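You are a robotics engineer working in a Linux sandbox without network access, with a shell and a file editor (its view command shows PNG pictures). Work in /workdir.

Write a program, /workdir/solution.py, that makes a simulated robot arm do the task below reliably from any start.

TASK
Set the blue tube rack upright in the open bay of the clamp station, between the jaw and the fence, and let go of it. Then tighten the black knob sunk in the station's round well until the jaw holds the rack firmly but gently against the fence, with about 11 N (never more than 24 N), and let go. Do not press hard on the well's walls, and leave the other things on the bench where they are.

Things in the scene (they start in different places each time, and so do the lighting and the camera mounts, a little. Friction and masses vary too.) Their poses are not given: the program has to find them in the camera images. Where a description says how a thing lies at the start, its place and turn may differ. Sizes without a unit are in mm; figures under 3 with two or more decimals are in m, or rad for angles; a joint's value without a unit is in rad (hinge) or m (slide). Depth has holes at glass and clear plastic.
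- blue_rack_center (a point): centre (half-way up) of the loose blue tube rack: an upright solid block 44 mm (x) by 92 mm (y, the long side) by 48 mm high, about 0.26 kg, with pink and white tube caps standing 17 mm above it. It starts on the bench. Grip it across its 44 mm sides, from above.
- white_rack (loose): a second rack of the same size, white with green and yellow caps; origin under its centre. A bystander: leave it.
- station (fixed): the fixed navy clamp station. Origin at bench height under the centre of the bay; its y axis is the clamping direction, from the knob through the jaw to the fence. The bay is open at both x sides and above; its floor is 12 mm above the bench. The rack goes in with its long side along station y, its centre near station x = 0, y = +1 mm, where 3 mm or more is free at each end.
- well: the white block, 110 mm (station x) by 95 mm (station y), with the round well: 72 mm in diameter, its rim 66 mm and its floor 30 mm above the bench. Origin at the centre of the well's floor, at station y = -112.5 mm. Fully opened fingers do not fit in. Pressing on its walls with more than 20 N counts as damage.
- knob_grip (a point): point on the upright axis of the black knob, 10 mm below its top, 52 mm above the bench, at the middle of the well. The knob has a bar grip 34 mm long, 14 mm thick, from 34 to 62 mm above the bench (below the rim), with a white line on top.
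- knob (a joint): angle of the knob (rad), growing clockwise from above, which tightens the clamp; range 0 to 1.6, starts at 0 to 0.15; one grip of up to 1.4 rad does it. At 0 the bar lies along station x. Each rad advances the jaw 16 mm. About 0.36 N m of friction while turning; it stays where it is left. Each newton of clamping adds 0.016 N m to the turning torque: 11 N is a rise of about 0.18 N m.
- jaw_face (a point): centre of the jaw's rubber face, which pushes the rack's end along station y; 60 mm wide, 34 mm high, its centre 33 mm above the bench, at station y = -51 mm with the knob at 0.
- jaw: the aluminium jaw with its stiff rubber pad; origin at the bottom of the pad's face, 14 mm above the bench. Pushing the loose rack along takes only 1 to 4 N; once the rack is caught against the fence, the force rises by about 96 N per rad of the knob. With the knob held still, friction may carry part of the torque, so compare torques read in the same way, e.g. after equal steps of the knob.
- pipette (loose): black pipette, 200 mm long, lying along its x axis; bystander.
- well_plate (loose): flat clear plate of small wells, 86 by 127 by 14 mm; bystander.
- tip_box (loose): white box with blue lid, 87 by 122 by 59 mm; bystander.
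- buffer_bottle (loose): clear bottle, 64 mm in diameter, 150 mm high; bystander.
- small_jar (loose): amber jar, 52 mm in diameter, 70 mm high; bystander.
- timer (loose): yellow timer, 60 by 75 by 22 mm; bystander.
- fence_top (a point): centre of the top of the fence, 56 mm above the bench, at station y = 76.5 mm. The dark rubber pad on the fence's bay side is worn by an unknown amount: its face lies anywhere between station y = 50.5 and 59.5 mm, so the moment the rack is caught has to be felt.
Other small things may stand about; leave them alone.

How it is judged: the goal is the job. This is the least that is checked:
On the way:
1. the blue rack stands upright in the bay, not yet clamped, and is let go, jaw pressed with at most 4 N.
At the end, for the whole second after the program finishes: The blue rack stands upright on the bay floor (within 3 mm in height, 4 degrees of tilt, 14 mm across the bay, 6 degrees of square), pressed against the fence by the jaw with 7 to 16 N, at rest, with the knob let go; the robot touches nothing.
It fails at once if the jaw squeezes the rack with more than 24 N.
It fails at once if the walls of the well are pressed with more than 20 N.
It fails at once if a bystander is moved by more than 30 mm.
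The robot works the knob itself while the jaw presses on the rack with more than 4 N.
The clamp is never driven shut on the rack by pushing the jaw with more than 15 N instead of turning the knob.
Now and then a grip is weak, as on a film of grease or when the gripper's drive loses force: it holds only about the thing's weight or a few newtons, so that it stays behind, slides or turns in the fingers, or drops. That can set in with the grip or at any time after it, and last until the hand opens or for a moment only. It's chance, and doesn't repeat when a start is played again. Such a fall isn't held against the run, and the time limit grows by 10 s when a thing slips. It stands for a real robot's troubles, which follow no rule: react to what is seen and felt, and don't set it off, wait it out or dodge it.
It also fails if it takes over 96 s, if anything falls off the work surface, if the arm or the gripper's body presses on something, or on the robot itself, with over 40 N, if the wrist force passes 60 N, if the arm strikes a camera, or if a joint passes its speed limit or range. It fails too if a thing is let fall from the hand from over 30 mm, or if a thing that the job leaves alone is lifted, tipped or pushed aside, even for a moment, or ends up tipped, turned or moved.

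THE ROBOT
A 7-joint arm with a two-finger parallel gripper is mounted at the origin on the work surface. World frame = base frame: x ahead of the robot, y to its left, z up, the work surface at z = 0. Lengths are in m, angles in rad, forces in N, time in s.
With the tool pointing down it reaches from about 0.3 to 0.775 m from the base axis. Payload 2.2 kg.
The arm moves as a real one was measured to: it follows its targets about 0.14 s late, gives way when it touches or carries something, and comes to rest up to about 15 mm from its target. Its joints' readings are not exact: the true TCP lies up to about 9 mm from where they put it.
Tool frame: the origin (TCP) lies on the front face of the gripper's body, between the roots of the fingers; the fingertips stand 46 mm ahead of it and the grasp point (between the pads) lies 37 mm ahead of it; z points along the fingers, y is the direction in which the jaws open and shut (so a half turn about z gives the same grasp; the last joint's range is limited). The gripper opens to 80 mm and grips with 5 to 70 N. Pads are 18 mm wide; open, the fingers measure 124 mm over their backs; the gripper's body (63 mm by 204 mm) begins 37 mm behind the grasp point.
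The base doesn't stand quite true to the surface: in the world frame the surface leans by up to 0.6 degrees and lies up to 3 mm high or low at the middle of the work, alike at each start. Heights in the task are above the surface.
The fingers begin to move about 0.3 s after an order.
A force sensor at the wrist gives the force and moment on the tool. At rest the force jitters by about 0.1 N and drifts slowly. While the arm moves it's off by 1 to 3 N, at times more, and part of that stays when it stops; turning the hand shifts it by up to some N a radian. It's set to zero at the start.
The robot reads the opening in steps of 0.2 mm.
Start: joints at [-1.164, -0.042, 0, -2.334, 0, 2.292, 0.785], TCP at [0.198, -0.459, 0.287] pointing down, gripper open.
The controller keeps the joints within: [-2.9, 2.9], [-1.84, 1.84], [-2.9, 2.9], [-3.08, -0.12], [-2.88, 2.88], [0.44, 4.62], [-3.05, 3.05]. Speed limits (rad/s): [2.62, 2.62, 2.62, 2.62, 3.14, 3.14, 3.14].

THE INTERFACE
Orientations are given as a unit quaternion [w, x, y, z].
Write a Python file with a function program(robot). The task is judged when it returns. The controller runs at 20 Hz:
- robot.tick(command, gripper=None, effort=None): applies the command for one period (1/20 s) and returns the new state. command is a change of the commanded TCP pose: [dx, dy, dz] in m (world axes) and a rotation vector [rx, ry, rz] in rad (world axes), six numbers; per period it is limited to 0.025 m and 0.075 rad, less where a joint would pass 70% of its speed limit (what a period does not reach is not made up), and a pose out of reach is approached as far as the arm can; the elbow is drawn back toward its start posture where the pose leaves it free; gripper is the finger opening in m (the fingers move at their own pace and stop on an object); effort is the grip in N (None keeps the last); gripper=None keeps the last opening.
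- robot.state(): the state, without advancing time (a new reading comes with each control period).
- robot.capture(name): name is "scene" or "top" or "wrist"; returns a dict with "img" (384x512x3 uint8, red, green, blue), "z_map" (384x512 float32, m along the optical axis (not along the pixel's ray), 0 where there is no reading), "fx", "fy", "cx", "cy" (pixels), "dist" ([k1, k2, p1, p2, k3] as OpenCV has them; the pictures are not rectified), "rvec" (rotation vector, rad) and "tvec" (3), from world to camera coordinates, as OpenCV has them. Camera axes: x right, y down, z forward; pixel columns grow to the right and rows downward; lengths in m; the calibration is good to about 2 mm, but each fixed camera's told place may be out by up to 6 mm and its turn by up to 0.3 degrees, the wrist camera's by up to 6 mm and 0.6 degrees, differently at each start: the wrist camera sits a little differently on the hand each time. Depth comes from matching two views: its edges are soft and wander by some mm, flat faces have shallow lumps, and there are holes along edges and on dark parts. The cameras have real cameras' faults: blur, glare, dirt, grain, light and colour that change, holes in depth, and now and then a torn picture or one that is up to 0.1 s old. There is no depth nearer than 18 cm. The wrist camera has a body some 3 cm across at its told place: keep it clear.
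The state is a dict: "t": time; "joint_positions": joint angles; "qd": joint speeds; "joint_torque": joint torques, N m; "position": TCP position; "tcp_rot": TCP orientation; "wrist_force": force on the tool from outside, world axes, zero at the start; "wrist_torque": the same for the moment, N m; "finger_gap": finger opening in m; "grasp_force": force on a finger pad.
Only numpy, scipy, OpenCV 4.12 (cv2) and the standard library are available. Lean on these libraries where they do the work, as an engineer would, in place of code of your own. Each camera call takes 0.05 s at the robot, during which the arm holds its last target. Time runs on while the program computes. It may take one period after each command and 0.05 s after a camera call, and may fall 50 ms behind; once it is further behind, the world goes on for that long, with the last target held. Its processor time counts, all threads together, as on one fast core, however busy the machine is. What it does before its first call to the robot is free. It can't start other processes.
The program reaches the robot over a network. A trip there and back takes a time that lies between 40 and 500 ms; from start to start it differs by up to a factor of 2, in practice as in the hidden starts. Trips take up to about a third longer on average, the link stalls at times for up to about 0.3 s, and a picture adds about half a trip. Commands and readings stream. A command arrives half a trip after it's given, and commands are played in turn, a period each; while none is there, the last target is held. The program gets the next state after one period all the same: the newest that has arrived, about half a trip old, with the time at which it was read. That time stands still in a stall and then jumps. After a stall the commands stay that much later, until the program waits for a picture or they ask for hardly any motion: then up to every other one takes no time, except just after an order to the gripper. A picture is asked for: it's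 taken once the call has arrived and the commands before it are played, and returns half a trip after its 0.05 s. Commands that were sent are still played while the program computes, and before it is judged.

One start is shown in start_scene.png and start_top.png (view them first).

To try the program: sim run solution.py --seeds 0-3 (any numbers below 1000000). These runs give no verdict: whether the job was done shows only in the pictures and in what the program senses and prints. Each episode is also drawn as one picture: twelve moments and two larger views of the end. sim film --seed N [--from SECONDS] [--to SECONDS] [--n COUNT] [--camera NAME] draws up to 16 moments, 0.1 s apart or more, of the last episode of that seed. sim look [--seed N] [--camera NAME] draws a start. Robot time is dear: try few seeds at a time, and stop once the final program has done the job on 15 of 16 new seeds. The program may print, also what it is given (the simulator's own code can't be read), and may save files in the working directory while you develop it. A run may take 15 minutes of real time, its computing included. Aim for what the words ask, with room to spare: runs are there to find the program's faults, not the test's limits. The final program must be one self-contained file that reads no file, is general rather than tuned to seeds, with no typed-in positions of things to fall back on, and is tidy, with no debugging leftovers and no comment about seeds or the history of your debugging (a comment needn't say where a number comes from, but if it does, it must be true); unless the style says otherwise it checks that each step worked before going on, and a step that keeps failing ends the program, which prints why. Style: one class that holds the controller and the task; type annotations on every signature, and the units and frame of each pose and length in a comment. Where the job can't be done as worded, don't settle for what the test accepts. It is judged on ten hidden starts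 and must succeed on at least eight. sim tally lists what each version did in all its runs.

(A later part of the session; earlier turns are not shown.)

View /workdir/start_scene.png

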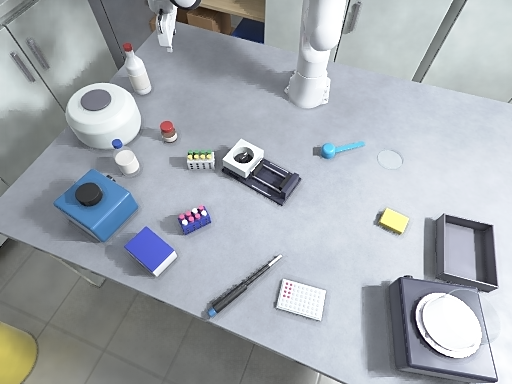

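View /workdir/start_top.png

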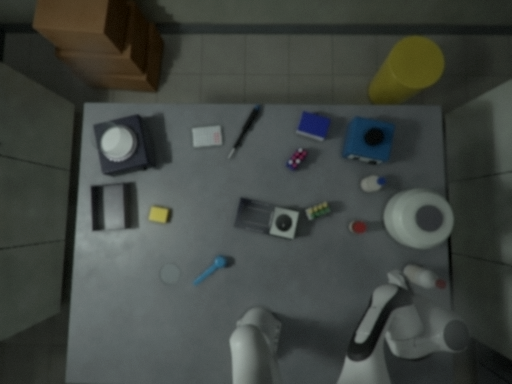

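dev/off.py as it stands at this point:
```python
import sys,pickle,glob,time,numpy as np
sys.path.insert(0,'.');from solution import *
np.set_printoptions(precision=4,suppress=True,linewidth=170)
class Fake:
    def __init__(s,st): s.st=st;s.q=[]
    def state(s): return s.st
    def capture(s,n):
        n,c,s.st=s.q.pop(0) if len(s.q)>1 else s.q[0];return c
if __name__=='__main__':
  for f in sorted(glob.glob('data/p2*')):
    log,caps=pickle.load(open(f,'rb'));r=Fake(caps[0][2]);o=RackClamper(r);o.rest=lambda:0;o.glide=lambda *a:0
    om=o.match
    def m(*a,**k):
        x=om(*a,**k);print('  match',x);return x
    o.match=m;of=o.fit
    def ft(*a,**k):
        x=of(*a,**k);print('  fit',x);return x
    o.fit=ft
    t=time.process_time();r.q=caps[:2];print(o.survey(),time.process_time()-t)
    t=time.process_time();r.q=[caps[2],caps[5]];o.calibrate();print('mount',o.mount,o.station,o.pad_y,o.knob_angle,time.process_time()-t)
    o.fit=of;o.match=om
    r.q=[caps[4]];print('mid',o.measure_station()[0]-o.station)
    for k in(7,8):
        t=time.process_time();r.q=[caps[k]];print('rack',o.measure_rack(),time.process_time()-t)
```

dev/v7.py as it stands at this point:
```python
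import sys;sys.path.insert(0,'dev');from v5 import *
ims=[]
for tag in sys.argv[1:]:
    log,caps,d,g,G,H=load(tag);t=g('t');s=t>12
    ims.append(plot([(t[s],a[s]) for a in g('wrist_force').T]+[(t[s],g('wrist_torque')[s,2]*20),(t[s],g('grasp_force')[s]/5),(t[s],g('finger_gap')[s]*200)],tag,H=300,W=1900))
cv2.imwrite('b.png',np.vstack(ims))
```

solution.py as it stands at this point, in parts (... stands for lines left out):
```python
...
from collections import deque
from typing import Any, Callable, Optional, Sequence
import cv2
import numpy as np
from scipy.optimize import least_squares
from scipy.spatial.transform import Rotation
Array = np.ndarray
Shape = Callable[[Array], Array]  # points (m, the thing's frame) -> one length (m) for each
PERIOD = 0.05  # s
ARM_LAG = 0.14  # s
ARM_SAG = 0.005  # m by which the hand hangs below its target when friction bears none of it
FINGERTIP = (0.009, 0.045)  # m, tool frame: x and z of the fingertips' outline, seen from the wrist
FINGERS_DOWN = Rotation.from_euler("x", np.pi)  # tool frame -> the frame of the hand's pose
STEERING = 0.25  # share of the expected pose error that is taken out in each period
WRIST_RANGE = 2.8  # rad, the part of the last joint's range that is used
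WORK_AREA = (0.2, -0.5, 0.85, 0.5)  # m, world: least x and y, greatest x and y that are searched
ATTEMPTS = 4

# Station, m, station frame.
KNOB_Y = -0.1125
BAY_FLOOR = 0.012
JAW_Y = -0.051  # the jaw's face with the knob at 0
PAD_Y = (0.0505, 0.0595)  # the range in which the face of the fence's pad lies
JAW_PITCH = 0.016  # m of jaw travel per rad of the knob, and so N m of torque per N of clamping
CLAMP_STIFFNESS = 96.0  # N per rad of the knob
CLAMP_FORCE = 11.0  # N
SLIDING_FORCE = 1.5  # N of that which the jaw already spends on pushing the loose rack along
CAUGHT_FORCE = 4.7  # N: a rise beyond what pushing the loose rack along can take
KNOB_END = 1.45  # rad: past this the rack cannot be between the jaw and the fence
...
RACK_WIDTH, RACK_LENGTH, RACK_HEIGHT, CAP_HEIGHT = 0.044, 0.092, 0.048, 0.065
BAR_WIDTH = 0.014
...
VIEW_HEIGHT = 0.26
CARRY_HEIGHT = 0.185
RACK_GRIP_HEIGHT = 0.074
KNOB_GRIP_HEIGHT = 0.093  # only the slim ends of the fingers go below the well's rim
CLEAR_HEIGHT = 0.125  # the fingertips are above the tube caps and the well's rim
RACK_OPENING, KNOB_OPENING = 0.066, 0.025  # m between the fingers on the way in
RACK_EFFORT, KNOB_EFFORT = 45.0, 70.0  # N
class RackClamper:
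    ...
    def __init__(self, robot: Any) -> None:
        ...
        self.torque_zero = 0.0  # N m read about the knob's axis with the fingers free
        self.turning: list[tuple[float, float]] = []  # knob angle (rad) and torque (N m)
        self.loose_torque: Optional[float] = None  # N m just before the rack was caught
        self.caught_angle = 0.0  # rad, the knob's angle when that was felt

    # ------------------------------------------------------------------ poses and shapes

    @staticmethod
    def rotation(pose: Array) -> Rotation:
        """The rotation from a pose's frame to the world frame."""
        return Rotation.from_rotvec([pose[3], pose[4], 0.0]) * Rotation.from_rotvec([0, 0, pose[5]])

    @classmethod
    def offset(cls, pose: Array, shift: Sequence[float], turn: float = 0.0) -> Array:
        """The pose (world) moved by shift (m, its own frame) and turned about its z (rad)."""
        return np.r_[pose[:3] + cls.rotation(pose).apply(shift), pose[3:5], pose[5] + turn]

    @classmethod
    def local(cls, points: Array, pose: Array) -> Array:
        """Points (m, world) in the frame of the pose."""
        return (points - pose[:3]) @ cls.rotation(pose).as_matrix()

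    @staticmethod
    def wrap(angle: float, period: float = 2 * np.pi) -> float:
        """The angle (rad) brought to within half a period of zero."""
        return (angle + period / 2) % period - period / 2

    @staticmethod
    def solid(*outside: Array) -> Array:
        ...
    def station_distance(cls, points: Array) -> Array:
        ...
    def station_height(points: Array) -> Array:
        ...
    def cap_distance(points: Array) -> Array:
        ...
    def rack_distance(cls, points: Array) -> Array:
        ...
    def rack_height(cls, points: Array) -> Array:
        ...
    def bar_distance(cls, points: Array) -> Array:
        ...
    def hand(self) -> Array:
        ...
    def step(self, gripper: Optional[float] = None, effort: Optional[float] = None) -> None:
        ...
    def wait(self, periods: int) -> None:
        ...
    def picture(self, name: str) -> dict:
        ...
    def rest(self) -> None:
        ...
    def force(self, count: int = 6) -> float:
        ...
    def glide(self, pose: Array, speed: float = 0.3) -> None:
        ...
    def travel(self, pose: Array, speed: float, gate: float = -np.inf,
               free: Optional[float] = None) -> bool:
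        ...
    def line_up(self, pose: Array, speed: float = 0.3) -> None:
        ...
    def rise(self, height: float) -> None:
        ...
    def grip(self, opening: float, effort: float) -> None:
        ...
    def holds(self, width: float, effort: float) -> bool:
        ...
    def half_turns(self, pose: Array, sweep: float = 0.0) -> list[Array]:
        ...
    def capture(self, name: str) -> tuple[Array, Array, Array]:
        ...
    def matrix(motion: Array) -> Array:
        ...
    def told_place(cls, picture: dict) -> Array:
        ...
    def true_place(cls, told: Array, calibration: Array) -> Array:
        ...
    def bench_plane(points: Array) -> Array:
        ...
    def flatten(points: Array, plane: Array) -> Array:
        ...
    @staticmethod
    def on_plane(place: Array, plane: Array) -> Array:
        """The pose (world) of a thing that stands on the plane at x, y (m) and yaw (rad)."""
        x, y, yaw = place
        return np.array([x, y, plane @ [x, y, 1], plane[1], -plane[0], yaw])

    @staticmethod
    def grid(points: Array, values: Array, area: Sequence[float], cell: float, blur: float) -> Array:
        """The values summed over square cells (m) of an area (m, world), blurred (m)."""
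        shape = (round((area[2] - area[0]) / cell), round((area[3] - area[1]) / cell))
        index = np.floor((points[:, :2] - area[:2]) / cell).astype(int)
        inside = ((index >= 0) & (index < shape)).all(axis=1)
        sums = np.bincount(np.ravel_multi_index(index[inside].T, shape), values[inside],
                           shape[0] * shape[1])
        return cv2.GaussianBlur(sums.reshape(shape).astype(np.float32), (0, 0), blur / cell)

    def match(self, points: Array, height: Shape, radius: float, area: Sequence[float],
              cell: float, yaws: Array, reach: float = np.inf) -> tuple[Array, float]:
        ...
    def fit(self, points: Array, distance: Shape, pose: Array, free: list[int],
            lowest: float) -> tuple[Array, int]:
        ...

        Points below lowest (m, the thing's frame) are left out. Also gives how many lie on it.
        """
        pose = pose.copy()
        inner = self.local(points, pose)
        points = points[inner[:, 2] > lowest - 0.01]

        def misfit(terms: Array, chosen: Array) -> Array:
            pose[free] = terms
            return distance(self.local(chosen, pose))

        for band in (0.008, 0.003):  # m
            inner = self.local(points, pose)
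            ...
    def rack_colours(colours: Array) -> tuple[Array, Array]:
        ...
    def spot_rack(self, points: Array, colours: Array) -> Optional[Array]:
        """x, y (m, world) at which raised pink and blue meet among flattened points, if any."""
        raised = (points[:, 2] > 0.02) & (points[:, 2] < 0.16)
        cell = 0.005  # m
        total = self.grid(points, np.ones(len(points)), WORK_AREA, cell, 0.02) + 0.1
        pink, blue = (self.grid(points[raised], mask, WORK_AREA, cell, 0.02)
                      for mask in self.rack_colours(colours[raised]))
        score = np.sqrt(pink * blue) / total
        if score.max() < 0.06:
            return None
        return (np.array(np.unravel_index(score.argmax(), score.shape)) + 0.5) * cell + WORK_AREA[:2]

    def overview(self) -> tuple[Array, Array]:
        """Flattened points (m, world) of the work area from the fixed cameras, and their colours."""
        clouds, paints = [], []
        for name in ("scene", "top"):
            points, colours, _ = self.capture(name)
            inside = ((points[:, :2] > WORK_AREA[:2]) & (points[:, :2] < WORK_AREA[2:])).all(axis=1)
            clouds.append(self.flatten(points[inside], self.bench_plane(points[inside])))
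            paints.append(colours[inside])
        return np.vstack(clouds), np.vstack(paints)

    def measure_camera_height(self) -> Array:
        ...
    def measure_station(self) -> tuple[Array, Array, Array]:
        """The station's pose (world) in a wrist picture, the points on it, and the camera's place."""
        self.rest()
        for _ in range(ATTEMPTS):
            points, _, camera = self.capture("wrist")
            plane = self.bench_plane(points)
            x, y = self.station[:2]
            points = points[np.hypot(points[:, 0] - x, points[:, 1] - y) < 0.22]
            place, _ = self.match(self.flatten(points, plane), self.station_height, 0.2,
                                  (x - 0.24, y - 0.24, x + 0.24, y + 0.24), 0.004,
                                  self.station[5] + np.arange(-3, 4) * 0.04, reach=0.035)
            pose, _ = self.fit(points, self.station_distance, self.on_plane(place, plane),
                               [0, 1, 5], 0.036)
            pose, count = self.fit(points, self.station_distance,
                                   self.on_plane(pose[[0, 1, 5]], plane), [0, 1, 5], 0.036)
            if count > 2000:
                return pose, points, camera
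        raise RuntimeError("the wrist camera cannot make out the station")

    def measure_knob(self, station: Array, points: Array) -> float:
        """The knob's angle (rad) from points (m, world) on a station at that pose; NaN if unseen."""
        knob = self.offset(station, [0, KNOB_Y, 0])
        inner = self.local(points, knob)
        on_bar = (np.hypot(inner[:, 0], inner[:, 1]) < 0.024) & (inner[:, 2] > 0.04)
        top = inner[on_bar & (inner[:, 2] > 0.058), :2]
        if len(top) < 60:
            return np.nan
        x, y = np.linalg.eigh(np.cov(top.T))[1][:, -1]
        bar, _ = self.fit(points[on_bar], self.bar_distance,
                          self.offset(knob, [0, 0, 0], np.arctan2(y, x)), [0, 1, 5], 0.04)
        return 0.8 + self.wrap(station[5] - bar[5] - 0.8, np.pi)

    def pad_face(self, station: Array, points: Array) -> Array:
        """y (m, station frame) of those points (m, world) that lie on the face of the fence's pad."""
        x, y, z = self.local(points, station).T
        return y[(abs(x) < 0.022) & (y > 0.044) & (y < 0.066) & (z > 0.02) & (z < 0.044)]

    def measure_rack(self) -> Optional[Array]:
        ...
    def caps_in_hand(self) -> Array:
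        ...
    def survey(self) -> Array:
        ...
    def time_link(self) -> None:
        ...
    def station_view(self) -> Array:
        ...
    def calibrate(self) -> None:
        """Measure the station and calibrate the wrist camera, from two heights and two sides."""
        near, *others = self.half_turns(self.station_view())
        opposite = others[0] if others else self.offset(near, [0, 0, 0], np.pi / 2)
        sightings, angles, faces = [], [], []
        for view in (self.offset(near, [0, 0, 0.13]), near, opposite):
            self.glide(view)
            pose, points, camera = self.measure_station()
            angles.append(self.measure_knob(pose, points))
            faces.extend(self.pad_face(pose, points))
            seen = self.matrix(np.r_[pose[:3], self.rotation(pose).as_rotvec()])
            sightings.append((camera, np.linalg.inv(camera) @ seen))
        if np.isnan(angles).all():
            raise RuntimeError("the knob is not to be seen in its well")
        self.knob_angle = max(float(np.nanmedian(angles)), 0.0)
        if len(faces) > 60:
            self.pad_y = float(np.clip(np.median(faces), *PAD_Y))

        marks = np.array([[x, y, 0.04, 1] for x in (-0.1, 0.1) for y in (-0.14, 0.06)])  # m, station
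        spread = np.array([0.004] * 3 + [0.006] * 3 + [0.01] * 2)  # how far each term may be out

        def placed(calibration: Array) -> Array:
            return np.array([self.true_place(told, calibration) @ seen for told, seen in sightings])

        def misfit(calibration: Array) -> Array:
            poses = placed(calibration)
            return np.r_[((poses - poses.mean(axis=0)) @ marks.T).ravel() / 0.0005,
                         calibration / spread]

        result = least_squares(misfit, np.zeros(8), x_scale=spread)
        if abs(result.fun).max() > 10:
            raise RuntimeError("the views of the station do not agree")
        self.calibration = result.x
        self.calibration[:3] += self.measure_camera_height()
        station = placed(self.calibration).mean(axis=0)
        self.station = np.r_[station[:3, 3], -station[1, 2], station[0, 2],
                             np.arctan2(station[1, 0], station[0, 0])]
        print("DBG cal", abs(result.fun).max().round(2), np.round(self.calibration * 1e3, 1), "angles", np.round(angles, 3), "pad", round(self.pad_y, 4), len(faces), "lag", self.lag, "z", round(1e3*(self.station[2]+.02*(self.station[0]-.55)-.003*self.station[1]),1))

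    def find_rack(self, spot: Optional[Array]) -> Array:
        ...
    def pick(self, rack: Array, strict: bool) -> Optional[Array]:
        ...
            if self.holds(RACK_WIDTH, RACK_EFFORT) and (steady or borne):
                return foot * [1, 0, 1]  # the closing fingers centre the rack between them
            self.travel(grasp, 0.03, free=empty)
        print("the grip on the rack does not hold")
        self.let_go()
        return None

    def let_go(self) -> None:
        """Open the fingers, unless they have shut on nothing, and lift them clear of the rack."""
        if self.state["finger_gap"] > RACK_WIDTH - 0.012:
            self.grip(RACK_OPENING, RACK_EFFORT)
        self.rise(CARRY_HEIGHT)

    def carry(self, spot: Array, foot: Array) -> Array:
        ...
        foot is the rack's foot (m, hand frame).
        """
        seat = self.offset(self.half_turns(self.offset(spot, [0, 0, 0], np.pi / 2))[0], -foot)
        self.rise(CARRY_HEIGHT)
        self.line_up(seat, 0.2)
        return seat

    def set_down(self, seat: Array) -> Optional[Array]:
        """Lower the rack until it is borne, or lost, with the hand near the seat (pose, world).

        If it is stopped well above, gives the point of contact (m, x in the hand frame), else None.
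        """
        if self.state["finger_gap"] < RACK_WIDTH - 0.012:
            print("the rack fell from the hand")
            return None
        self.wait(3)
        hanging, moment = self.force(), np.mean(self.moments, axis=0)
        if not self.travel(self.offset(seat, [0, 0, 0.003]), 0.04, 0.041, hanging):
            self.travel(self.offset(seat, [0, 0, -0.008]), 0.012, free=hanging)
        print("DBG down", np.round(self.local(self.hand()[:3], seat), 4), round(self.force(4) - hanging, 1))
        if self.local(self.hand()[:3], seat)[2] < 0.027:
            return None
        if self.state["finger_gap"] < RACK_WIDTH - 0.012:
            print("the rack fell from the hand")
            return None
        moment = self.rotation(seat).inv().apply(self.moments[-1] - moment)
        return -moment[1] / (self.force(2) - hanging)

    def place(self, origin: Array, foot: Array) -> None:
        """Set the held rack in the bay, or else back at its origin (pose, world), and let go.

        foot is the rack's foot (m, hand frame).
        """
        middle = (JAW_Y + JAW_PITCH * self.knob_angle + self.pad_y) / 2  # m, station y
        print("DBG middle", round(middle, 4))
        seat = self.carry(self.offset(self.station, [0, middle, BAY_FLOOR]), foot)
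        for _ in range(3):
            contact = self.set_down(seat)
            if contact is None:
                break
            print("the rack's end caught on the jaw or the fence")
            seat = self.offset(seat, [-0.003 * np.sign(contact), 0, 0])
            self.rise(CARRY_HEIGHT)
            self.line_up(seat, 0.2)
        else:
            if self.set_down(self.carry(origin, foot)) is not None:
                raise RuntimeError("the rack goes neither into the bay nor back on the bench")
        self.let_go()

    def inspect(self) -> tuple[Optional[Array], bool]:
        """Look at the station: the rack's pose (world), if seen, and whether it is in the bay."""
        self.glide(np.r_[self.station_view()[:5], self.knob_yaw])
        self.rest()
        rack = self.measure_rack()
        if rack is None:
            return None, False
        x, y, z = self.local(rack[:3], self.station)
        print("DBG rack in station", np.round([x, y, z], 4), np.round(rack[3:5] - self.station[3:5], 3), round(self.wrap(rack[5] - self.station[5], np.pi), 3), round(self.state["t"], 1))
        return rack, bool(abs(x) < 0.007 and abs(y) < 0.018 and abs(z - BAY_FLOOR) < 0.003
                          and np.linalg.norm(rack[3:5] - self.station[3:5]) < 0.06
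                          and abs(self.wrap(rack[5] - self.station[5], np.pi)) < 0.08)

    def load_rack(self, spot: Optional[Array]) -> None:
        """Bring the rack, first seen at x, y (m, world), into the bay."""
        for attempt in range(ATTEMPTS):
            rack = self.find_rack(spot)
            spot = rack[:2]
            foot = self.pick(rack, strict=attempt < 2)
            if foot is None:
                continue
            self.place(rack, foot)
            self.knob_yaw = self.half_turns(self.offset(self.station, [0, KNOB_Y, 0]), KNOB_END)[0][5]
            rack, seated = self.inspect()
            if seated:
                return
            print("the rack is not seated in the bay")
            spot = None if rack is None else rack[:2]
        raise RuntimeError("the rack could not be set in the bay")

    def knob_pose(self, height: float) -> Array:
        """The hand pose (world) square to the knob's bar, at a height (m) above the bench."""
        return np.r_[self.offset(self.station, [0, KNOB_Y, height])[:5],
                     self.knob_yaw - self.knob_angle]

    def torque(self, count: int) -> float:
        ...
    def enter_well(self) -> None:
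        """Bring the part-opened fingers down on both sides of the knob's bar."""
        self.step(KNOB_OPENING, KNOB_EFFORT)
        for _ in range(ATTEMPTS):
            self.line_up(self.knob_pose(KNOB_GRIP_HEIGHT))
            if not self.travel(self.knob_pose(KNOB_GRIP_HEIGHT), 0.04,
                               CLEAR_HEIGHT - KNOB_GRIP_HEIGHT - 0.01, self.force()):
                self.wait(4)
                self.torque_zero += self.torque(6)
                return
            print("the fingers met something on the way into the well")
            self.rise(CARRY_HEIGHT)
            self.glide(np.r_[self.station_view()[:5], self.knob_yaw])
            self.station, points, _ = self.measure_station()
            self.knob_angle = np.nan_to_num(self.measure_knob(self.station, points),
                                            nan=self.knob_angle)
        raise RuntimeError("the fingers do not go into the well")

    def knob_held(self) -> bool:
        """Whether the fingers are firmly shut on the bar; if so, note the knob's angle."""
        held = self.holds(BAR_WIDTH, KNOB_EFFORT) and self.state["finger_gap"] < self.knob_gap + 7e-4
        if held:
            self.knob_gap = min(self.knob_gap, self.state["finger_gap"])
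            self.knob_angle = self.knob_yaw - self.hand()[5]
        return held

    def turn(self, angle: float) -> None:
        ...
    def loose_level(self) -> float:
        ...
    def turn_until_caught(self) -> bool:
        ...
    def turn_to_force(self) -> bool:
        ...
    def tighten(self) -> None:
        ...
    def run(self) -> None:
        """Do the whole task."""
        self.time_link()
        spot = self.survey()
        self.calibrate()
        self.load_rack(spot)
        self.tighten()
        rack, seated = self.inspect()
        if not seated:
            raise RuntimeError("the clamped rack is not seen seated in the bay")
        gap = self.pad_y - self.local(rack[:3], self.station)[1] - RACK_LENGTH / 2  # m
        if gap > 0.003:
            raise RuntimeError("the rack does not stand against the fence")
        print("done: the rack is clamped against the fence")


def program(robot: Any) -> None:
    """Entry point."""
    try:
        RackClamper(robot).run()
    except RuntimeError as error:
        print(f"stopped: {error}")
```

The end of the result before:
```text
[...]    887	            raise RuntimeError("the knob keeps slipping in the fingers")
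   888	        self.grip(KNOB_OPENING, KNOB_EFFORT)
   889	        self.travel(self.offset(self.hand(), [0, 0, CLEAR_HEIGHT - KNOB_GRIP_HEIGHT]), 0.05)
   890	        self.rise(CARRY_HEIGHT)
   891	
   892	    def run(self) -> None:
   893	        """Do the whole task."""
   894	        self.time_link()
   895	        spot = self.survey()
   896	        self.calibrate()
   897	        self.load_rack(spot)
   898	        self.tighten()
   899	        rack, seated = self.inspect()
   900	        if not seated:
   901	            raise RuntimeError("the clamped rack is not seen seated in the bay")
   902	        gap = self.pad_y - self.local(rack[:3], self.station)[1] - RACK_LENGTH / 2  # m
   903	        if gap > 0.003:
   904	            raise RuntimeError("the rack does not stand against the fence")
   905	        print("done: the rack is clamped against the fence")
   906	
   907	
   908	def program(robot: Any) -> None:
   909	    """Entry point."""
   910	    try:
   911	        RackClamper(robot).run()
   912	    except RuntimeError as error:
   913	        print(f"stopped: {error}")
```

```bash
cd /workdir; cat dev/e.py - > dev/ed.py <<'EOF'
import re
s=re.sub(r'\n *print\("DBG.*','',s)
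between('        def misfit(terms: Array, chosen','    @staticmethod\n    def rack_colours','''        def misfit_mm(terms: Array, chosen: Array) -> Array:
            pose[free] = terms
            return 1000 * distance(self.local(chosen, pose))

        for band in (0.008, 0.003):  # m
            inner = self.local(points, pose)
            chosen = points[(abs(distance(inner)) < band) & (inner[:, 2] > lowest)]
            if len(chosen) < 50:
                return pose, 0
            pose[free] = least_squares(
                misfit_mm, pose[free], args=(chosen[::len(chosen) // 2500 + 1],), loss="cauchy",
                x_scale=np.array([0.001] * 3 + [0.02] * 3)[free], max_nfev=20, ftol=1e-4).x
        return pose, int((abs(misfit_mm(pose[free], chosen)) < 1.5).sum())

''')
rep('def set_down(self, seat: Array) -> Optional[Array]:','def set_down(self, seat: Array) -> Optional[float]:')
between('        if self.state["finger_gap"] < RACK_WIDTH - 0.012:\n            print("the rack fell','    def place(','''        if not self.shut_on_nothing():
            self.wait(3)
            hanging, moment = self.force(), np.mean(self.moments, axis=0)
            if not self.travel(self.offset(seat, [0, 0, 0.003]), 0.04, 0.041, hanging):
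                self.travel(self.offset(seat, [0, 0, -0.008]), 0.012, free=hanging)
            # A rack that has slid down in the fingers meets the floor up to 0.02 m early.
            if self.local(self.hand()[:3], seat)[2] > 0.027 and not self.shut_on_nothing():
                moment = self.rotation(seat).inv().apply(self.moments[-1] - moment)
                return float(-moment[1] / (self.force(4) - hanging))
        if self.shut_on_nothing():
            print("the rack fell from the hand")
        return None

''')
rep('''    def let_go(self)''','''    def shut_on_nothing(self) -> bool:
        """Whether the fingers are nearer together than the rack or its caps would let them be."""
        return self.state["finger_gap"] < RACK_WIDTH - 0.012

    def let_go(self)''')
rep('''        if self.state["finger_gap"] > RACK_WIDTH - 0.012:
''','''        if not self.shut_on_nothing():
''')
between('    def inspect(self)','    def knob_pose','''    def inspect(self) -> Array:
        """The rack's pose (world), looked for in the bay first."""
        self.glide(np.r_[self.station_view()[:5], self.knob_yaw])
        self.rest()
        rack = self.measure_rack()
        return self.find_rack(None) if rack is None else rack

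    def seated(self, rack: Array) -> bool:
        """Whether the rack, at this pose (world), stands upright and square on the bay's floor."""
        x, y, z = self.local(rack[:3], self.station)
        return bool(abs(x) < 0.007 and abs(y) < 0.018 and abs(z - BAY_FLOOR) < 0.003
                    and np.linalg.norm(rack[3:5] - self.station[3:5]) < 0.06
                    and abs(self.wrap(rack[5] - self.station[5], np.pi)) < 0.08)

    def load_rack(self, spot: Array) -> None:
        """Bring the rack, first seen at x, y (m, world), into the bay."""
        knob = self.offset(self.station, [0, KNOB_Y, 0])
        rack = self.find_rack(spot)
        for attempt in range(ATTEMPTS):
            foot = self.pick(rack, strict=attempt < 2)
            if foot is None:
                rack = self.find_rack(rack[:2])
                continue
            self.place(rack, foot)
            self.knob_yaw = self.half_turns(knob, sweep=KNOB_END)[0][5]
            rack = self.inspect()
            if self.seated(rack):
                return
            print("the rack is not seated in the bay")
        raise RuntimeError("the rack could not be set in the bay")

''')
between('        rack, seated = self.inspect()\n        if not seated:','def program','''        rack = self.inspect()
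        if not self.seated(rack):
            raise RuntimeError("the clamped rack is not seated in the bay")
        x, y, _ = self.local(rack[:3], self.station)
        gap = self.pad_y - y - RACK_LENGTH / 2  # m
        if gap > 0.003:
            raise RuntimeError("the rack does not stand against the fence")
        print(f"done: the rack is seen {1000 * gap:.1f} mm from the fence's pad "
              f"and {1000 * x:.1f} mm off the bay's middle")


''')
rep('''    def grid(points: Array, values: Array, area: Sequence[float], cell: float, blur: float) -> Array:''','''    def grid(points: Array, values: Array, area: Sequence[float], cell: float,
             blur: float) -> Array:''')
rep('''        return (np.array(np.unravel_index(score.argmax(), score.shape)) + 0.5) * cell + WORK_AREA[:2]''','''        peak = np.array(np.unravel_index(score.argmax(), score.shape))
        return (peak + 0.5) * cell + WORK_AREA[:2]''')
rep('''        held = self.holds(BAR_WIDTH, KNOB_EFFORT) and self.state["finger_gap"] < self.knob_gap + 7e-4
''','''        pried = self.state["finger_gap"] > self.knob_gap + 0.0007  # m
        held = self.holds(BAR_WIDTH, KNOB_EFFORT) and not pried
''')
rep('''        marks = np.array([[x, y, 0.04, 1] for x in (-0.1, 0.1) for y in (-0.14, 0.06)])  # m, station
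''','''        # m, station frame: points that all the views should put in the same place.
        marks = np.array([[x, y, 0.04, 1] for x in (-0.1, 0.1) for y in (-0.14, 0.06)])
''')
rep('''"""Flattened points (m, world) of the work area from the fixed cameras, and their colours."""''','''"""Flattened points (m, world) of the work area from the fixed cameras, with colours."""''')
rep('''"""The station's pose (world) in a wrist picture, the points on it, and the camera's place."""''','''"""From the wrist: the station's pose and points (m, world), and the camera's told place."""''')
rep('''"""The knob's angle (rad) from points (m, world) on a station at that pose; NaN if unseen."""''','''"""The knob's angle (rad) from the station's pose and points (m, world); NaN if unseen."""''')
rep('''"""y (m, station frame) of those points (m, world) that lie on the face of the fence's pad."""''','''"""y (m, station frame) of the points (m, world) that lie on the fence pad's face."""''')
rep('''# Station, m, station frame.''','''# The station; lengths in m, station frame.''')
rep('''        self.station, points, _ = self.measure_station()
            self.knob_angle = np.nan_to_num(self.measure_knob(self.station, points),
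                                            nan=self.knob_angle)''','''        self.station, points, _ = self.measure_station()
            angle = self.measure_knob(self.station, points)
            self.knob_angle = self.knob_angle if np.isnan(angle) else angle''')
save()
EOF
python3 dev/ed.py; awk 'length>100{print FILENAME": "FNR}' solution.py; grep -n "DBG\|lambda" solution.py
cat > dev/marg.py <<'E'
import sys,glob,pickle;sys.path[:0]=['.','dev'];from solution import *;from off import Fake
for f in sorted(glob.glob('data/r_*')):
    try: log,caps,d=pickle.load(open(f,'rb'))
    except Exception: continue
    fx=[c for c in caps if c[0]!='wrist'][:2];r=Fake(caps[0][2]);o=RackClamper(r);r.q=list(fx);P,C=o.overview()
    pl,mis=o.match(P,o.station_height,.2,WORK_AREA,.005,np.arange(-np.pi,np.pi,.1))
    def score(P,C):
        ra=(P[:,2]>.02)&(P[:,2]<.16);tot=o.grid(P,np.ones(len(P)),WORK_AREA,.005,.02)+.1
        a,b=(o.grid(P[ra],m,WORK_AREA,.005,.02) for m in o.rack_colours(C[ra]));S=np.sqrt(a*b)/tot;k=np.unravel_index(S.argmax(),S.shape);m=S.max();S[max(k[0]-16,0):k[0]+16,max(k[1]-16,0):k[1]+16]=0;return round(float(m),2),round(float(S.max()),2)
    out=f"{f[7:-4]:8} mis {mis:.4f} dxy {np.linalg.norm(pl[:2]-d['station'][:2])*1e3:.0f} dyaw {o.wrap(pl[2]-d['station'][5]):.2f} spot {score(P,C)}"
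    o.station=d['station'];o.calibration=d['calibration'];spot=o.spot_rack(P,C);cs=[]
    ft=o.fit
    def fit(*a):
        x=ft(*a);cs.append(x[1]);return x
    o.fit=fit
    v=[c for c in caps if c[0]=='wrist' and c[2]['position'][2]>.22 and np.linalg.norm(c[2]['position'][:2]-spot)<.02]
    for c in [v[-1] if len(v)<4 else v[1],caps[-1]] if v else []:
        r.q=[c];cs.clear();p=o.measure_rack()
        if p is None: out+=' NONE';continue
        Q,K,_=o.capture('wrist');L=o.local(Q,p);pk=o.rack_colours(K)[0]&(np.hypot(L[:,0],L[:,1])<.06)
        out+=f" | n {cs[-1]} pink {pk.sum()} on {np.mean(abs(o.rack_distance(L[pk]))<.002):.2f}"
        if c is not caps[-1]:
            T=L[(L[:,2]>.072)&(np.hypot(L[:,0],L[:,1])>.05)];F=L[(L[:,2]>.024)&(o.rack_distance(L)>.012)&(L[:,2]<.07)]
            db=np.sort(o.solid(abs(T[:,0])-.102,abs(T[:,1])-.032))[20] if len(T)>20 else 1;df=np.sort(o.solid(abs(F[:,0])-.06,abs(F[:,1])-.012))[60]
            out+=f" body {db*1e3:.0f} fing {df*1e3:.0f}"
    print(out)
E
python3 dev/marg.py
```

```bash
cd /workdir; (cat solution.py dev/wrap.py; echo "FAULT='over shift';SHIFT=-.008"; cat dev/fault.py) > dev/f.py; sim run dev/f.py --seeds 11 | tee out.txt; python3 dev/v7.py $(grep -oP 'tag \K\S+' out.txt)
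```

View /workdir/b.png

```text
solution.py: 586
306:        return sorted(poses, key=lambda option: abs(option[5] - self.target[5]))
431_193  mis 0.0118 dxy 2 dyaw 0.02 spot (0.23, 0.05) | n 3453 pink 1348 on 0.96 body 1000 fing 139 | n 4474 pink 1815 on 0.90
449_48   mis 0.0117 dxy 4 dyaw -0.00 spot (0.26, 0.02) | n 3390 pink 1370 on 0.97 body 82 fing 36 | n 4138 pink 1421 on 0.95
454_101  mis 0.0105 dxy 10 dyaw -0.06 spot (0.22, 0.03) | n 3691 pink 1242 on 0.98 body 1000 fing 85 | n 4205 pink 1234 on 0.97
455_101  mis 0.0105 dxy 9 dyaw -0.06 spot (0.22, 0.03) | n 3881 pink 1189 on 0.98 body 1000 fing 86 | n 4275 pink 1458 on 0.91
478_200  mis 0.0111 dxy 10 dyaw -0.02 spot (0.27, 0.01) | n 3820 pink 1272 on 0.97 body 1000 fing 116 | n 4300 pink 1586 on 0.91
490_210  mis 0.0105 dxy 8 dyaw 0.03 spot (0.19, 0.01) | n 3631 pink 1283 on 0.96 body 1000 fing 31 NONE
543_89   mis 0.0106 dxy 8 dyaw -0.00 spot (0.27, 0.01) | n 3394 pink 1286 on 0.98 body 189 fing 49 | n 4102 pink 1456 on 0.92
547_269  mis 0.0113 dxy 6 dyaw -0.03 spot (0.26, 0.01) | n 3236 pink 1177 on 0.97 body 1000 fing 73 | n 4054 pink 1444 on 0.93
568_206  mis 0.0102 dxy 6 dyaw 0.01 spot (0.27, 0.04) | n 3540 pink 1193 on 0.97 body 1000 fing 79 | n 4223 pink 1515 on 0.94
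569_167  mis 0.0113 dxy 10 dyaw -0.04 spot (0.27, 0.01) | n 3344 pink 1261 on 0.97 body 1000 fing 47 | n 4108 pink 1510 on 0.89
582_133  mis 0.0103 dxy 12 dyaw -0.03 spot (0.26, 0.04) | n 3325 pink 1311 on 0.99 body 1000 fing 105 | n 4034 pink 1526 on 0.90
613_88   mis 0.0109 dxy 5 dyaw -0.02 spot (0.28, 0.01) | n 3620 pink 1322 on 0.97 body 1000 fing 68 | n 4160 pink 1565 on 0.93
656_57   mis 0.0106 dxy 5 dyaw -0.00 spot (0.26, 0.03) | n 3333 pink 1221 on 0.97 body 155 fing 68 | n 4002 pink 1514 on 0.92
657_57   mis 0.0107 dxy 4 dyaw -0.00 spot (0.26, 0.03) | n 3427 pink 1251 on 0.98 body 158 fing 68 | n 4202 pink 1528 on 0.92
```

```text
seed 11: stopped at 106.01 s: out of time (106.01 s, 1.18 s of it while the program computed)
  peaks (forces smoothed over 0.04 s; joint_speed as a share of its limit): {'wrist_N': 13.56, 'joint_speed': 0.62}
  printed:
    the rack's end caught on the jaw or the fence
    the rack's end caught on the jaw or the fence
    the rack's end caught on the jaw or the fence
    the rack is not seated in the bay
    the grip on the rack does not hold
    the rack's end caught on the jaw or the fence
    the rack's end caught on the jaw or the fence
    the rack's end caught on the jaw or the fence
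seed 11 drawn, picture: /workdir/pics/film_32_11.png
1 run
Traceback (most recent call last):
  File "/workdir/dev/v7.py", line 6, in <module>
    cv2.imwrite('b.png',np.vstack(ims))
                        ~~~~~~~~~^^^^^
ValueError: need at least one array to concatenate
```

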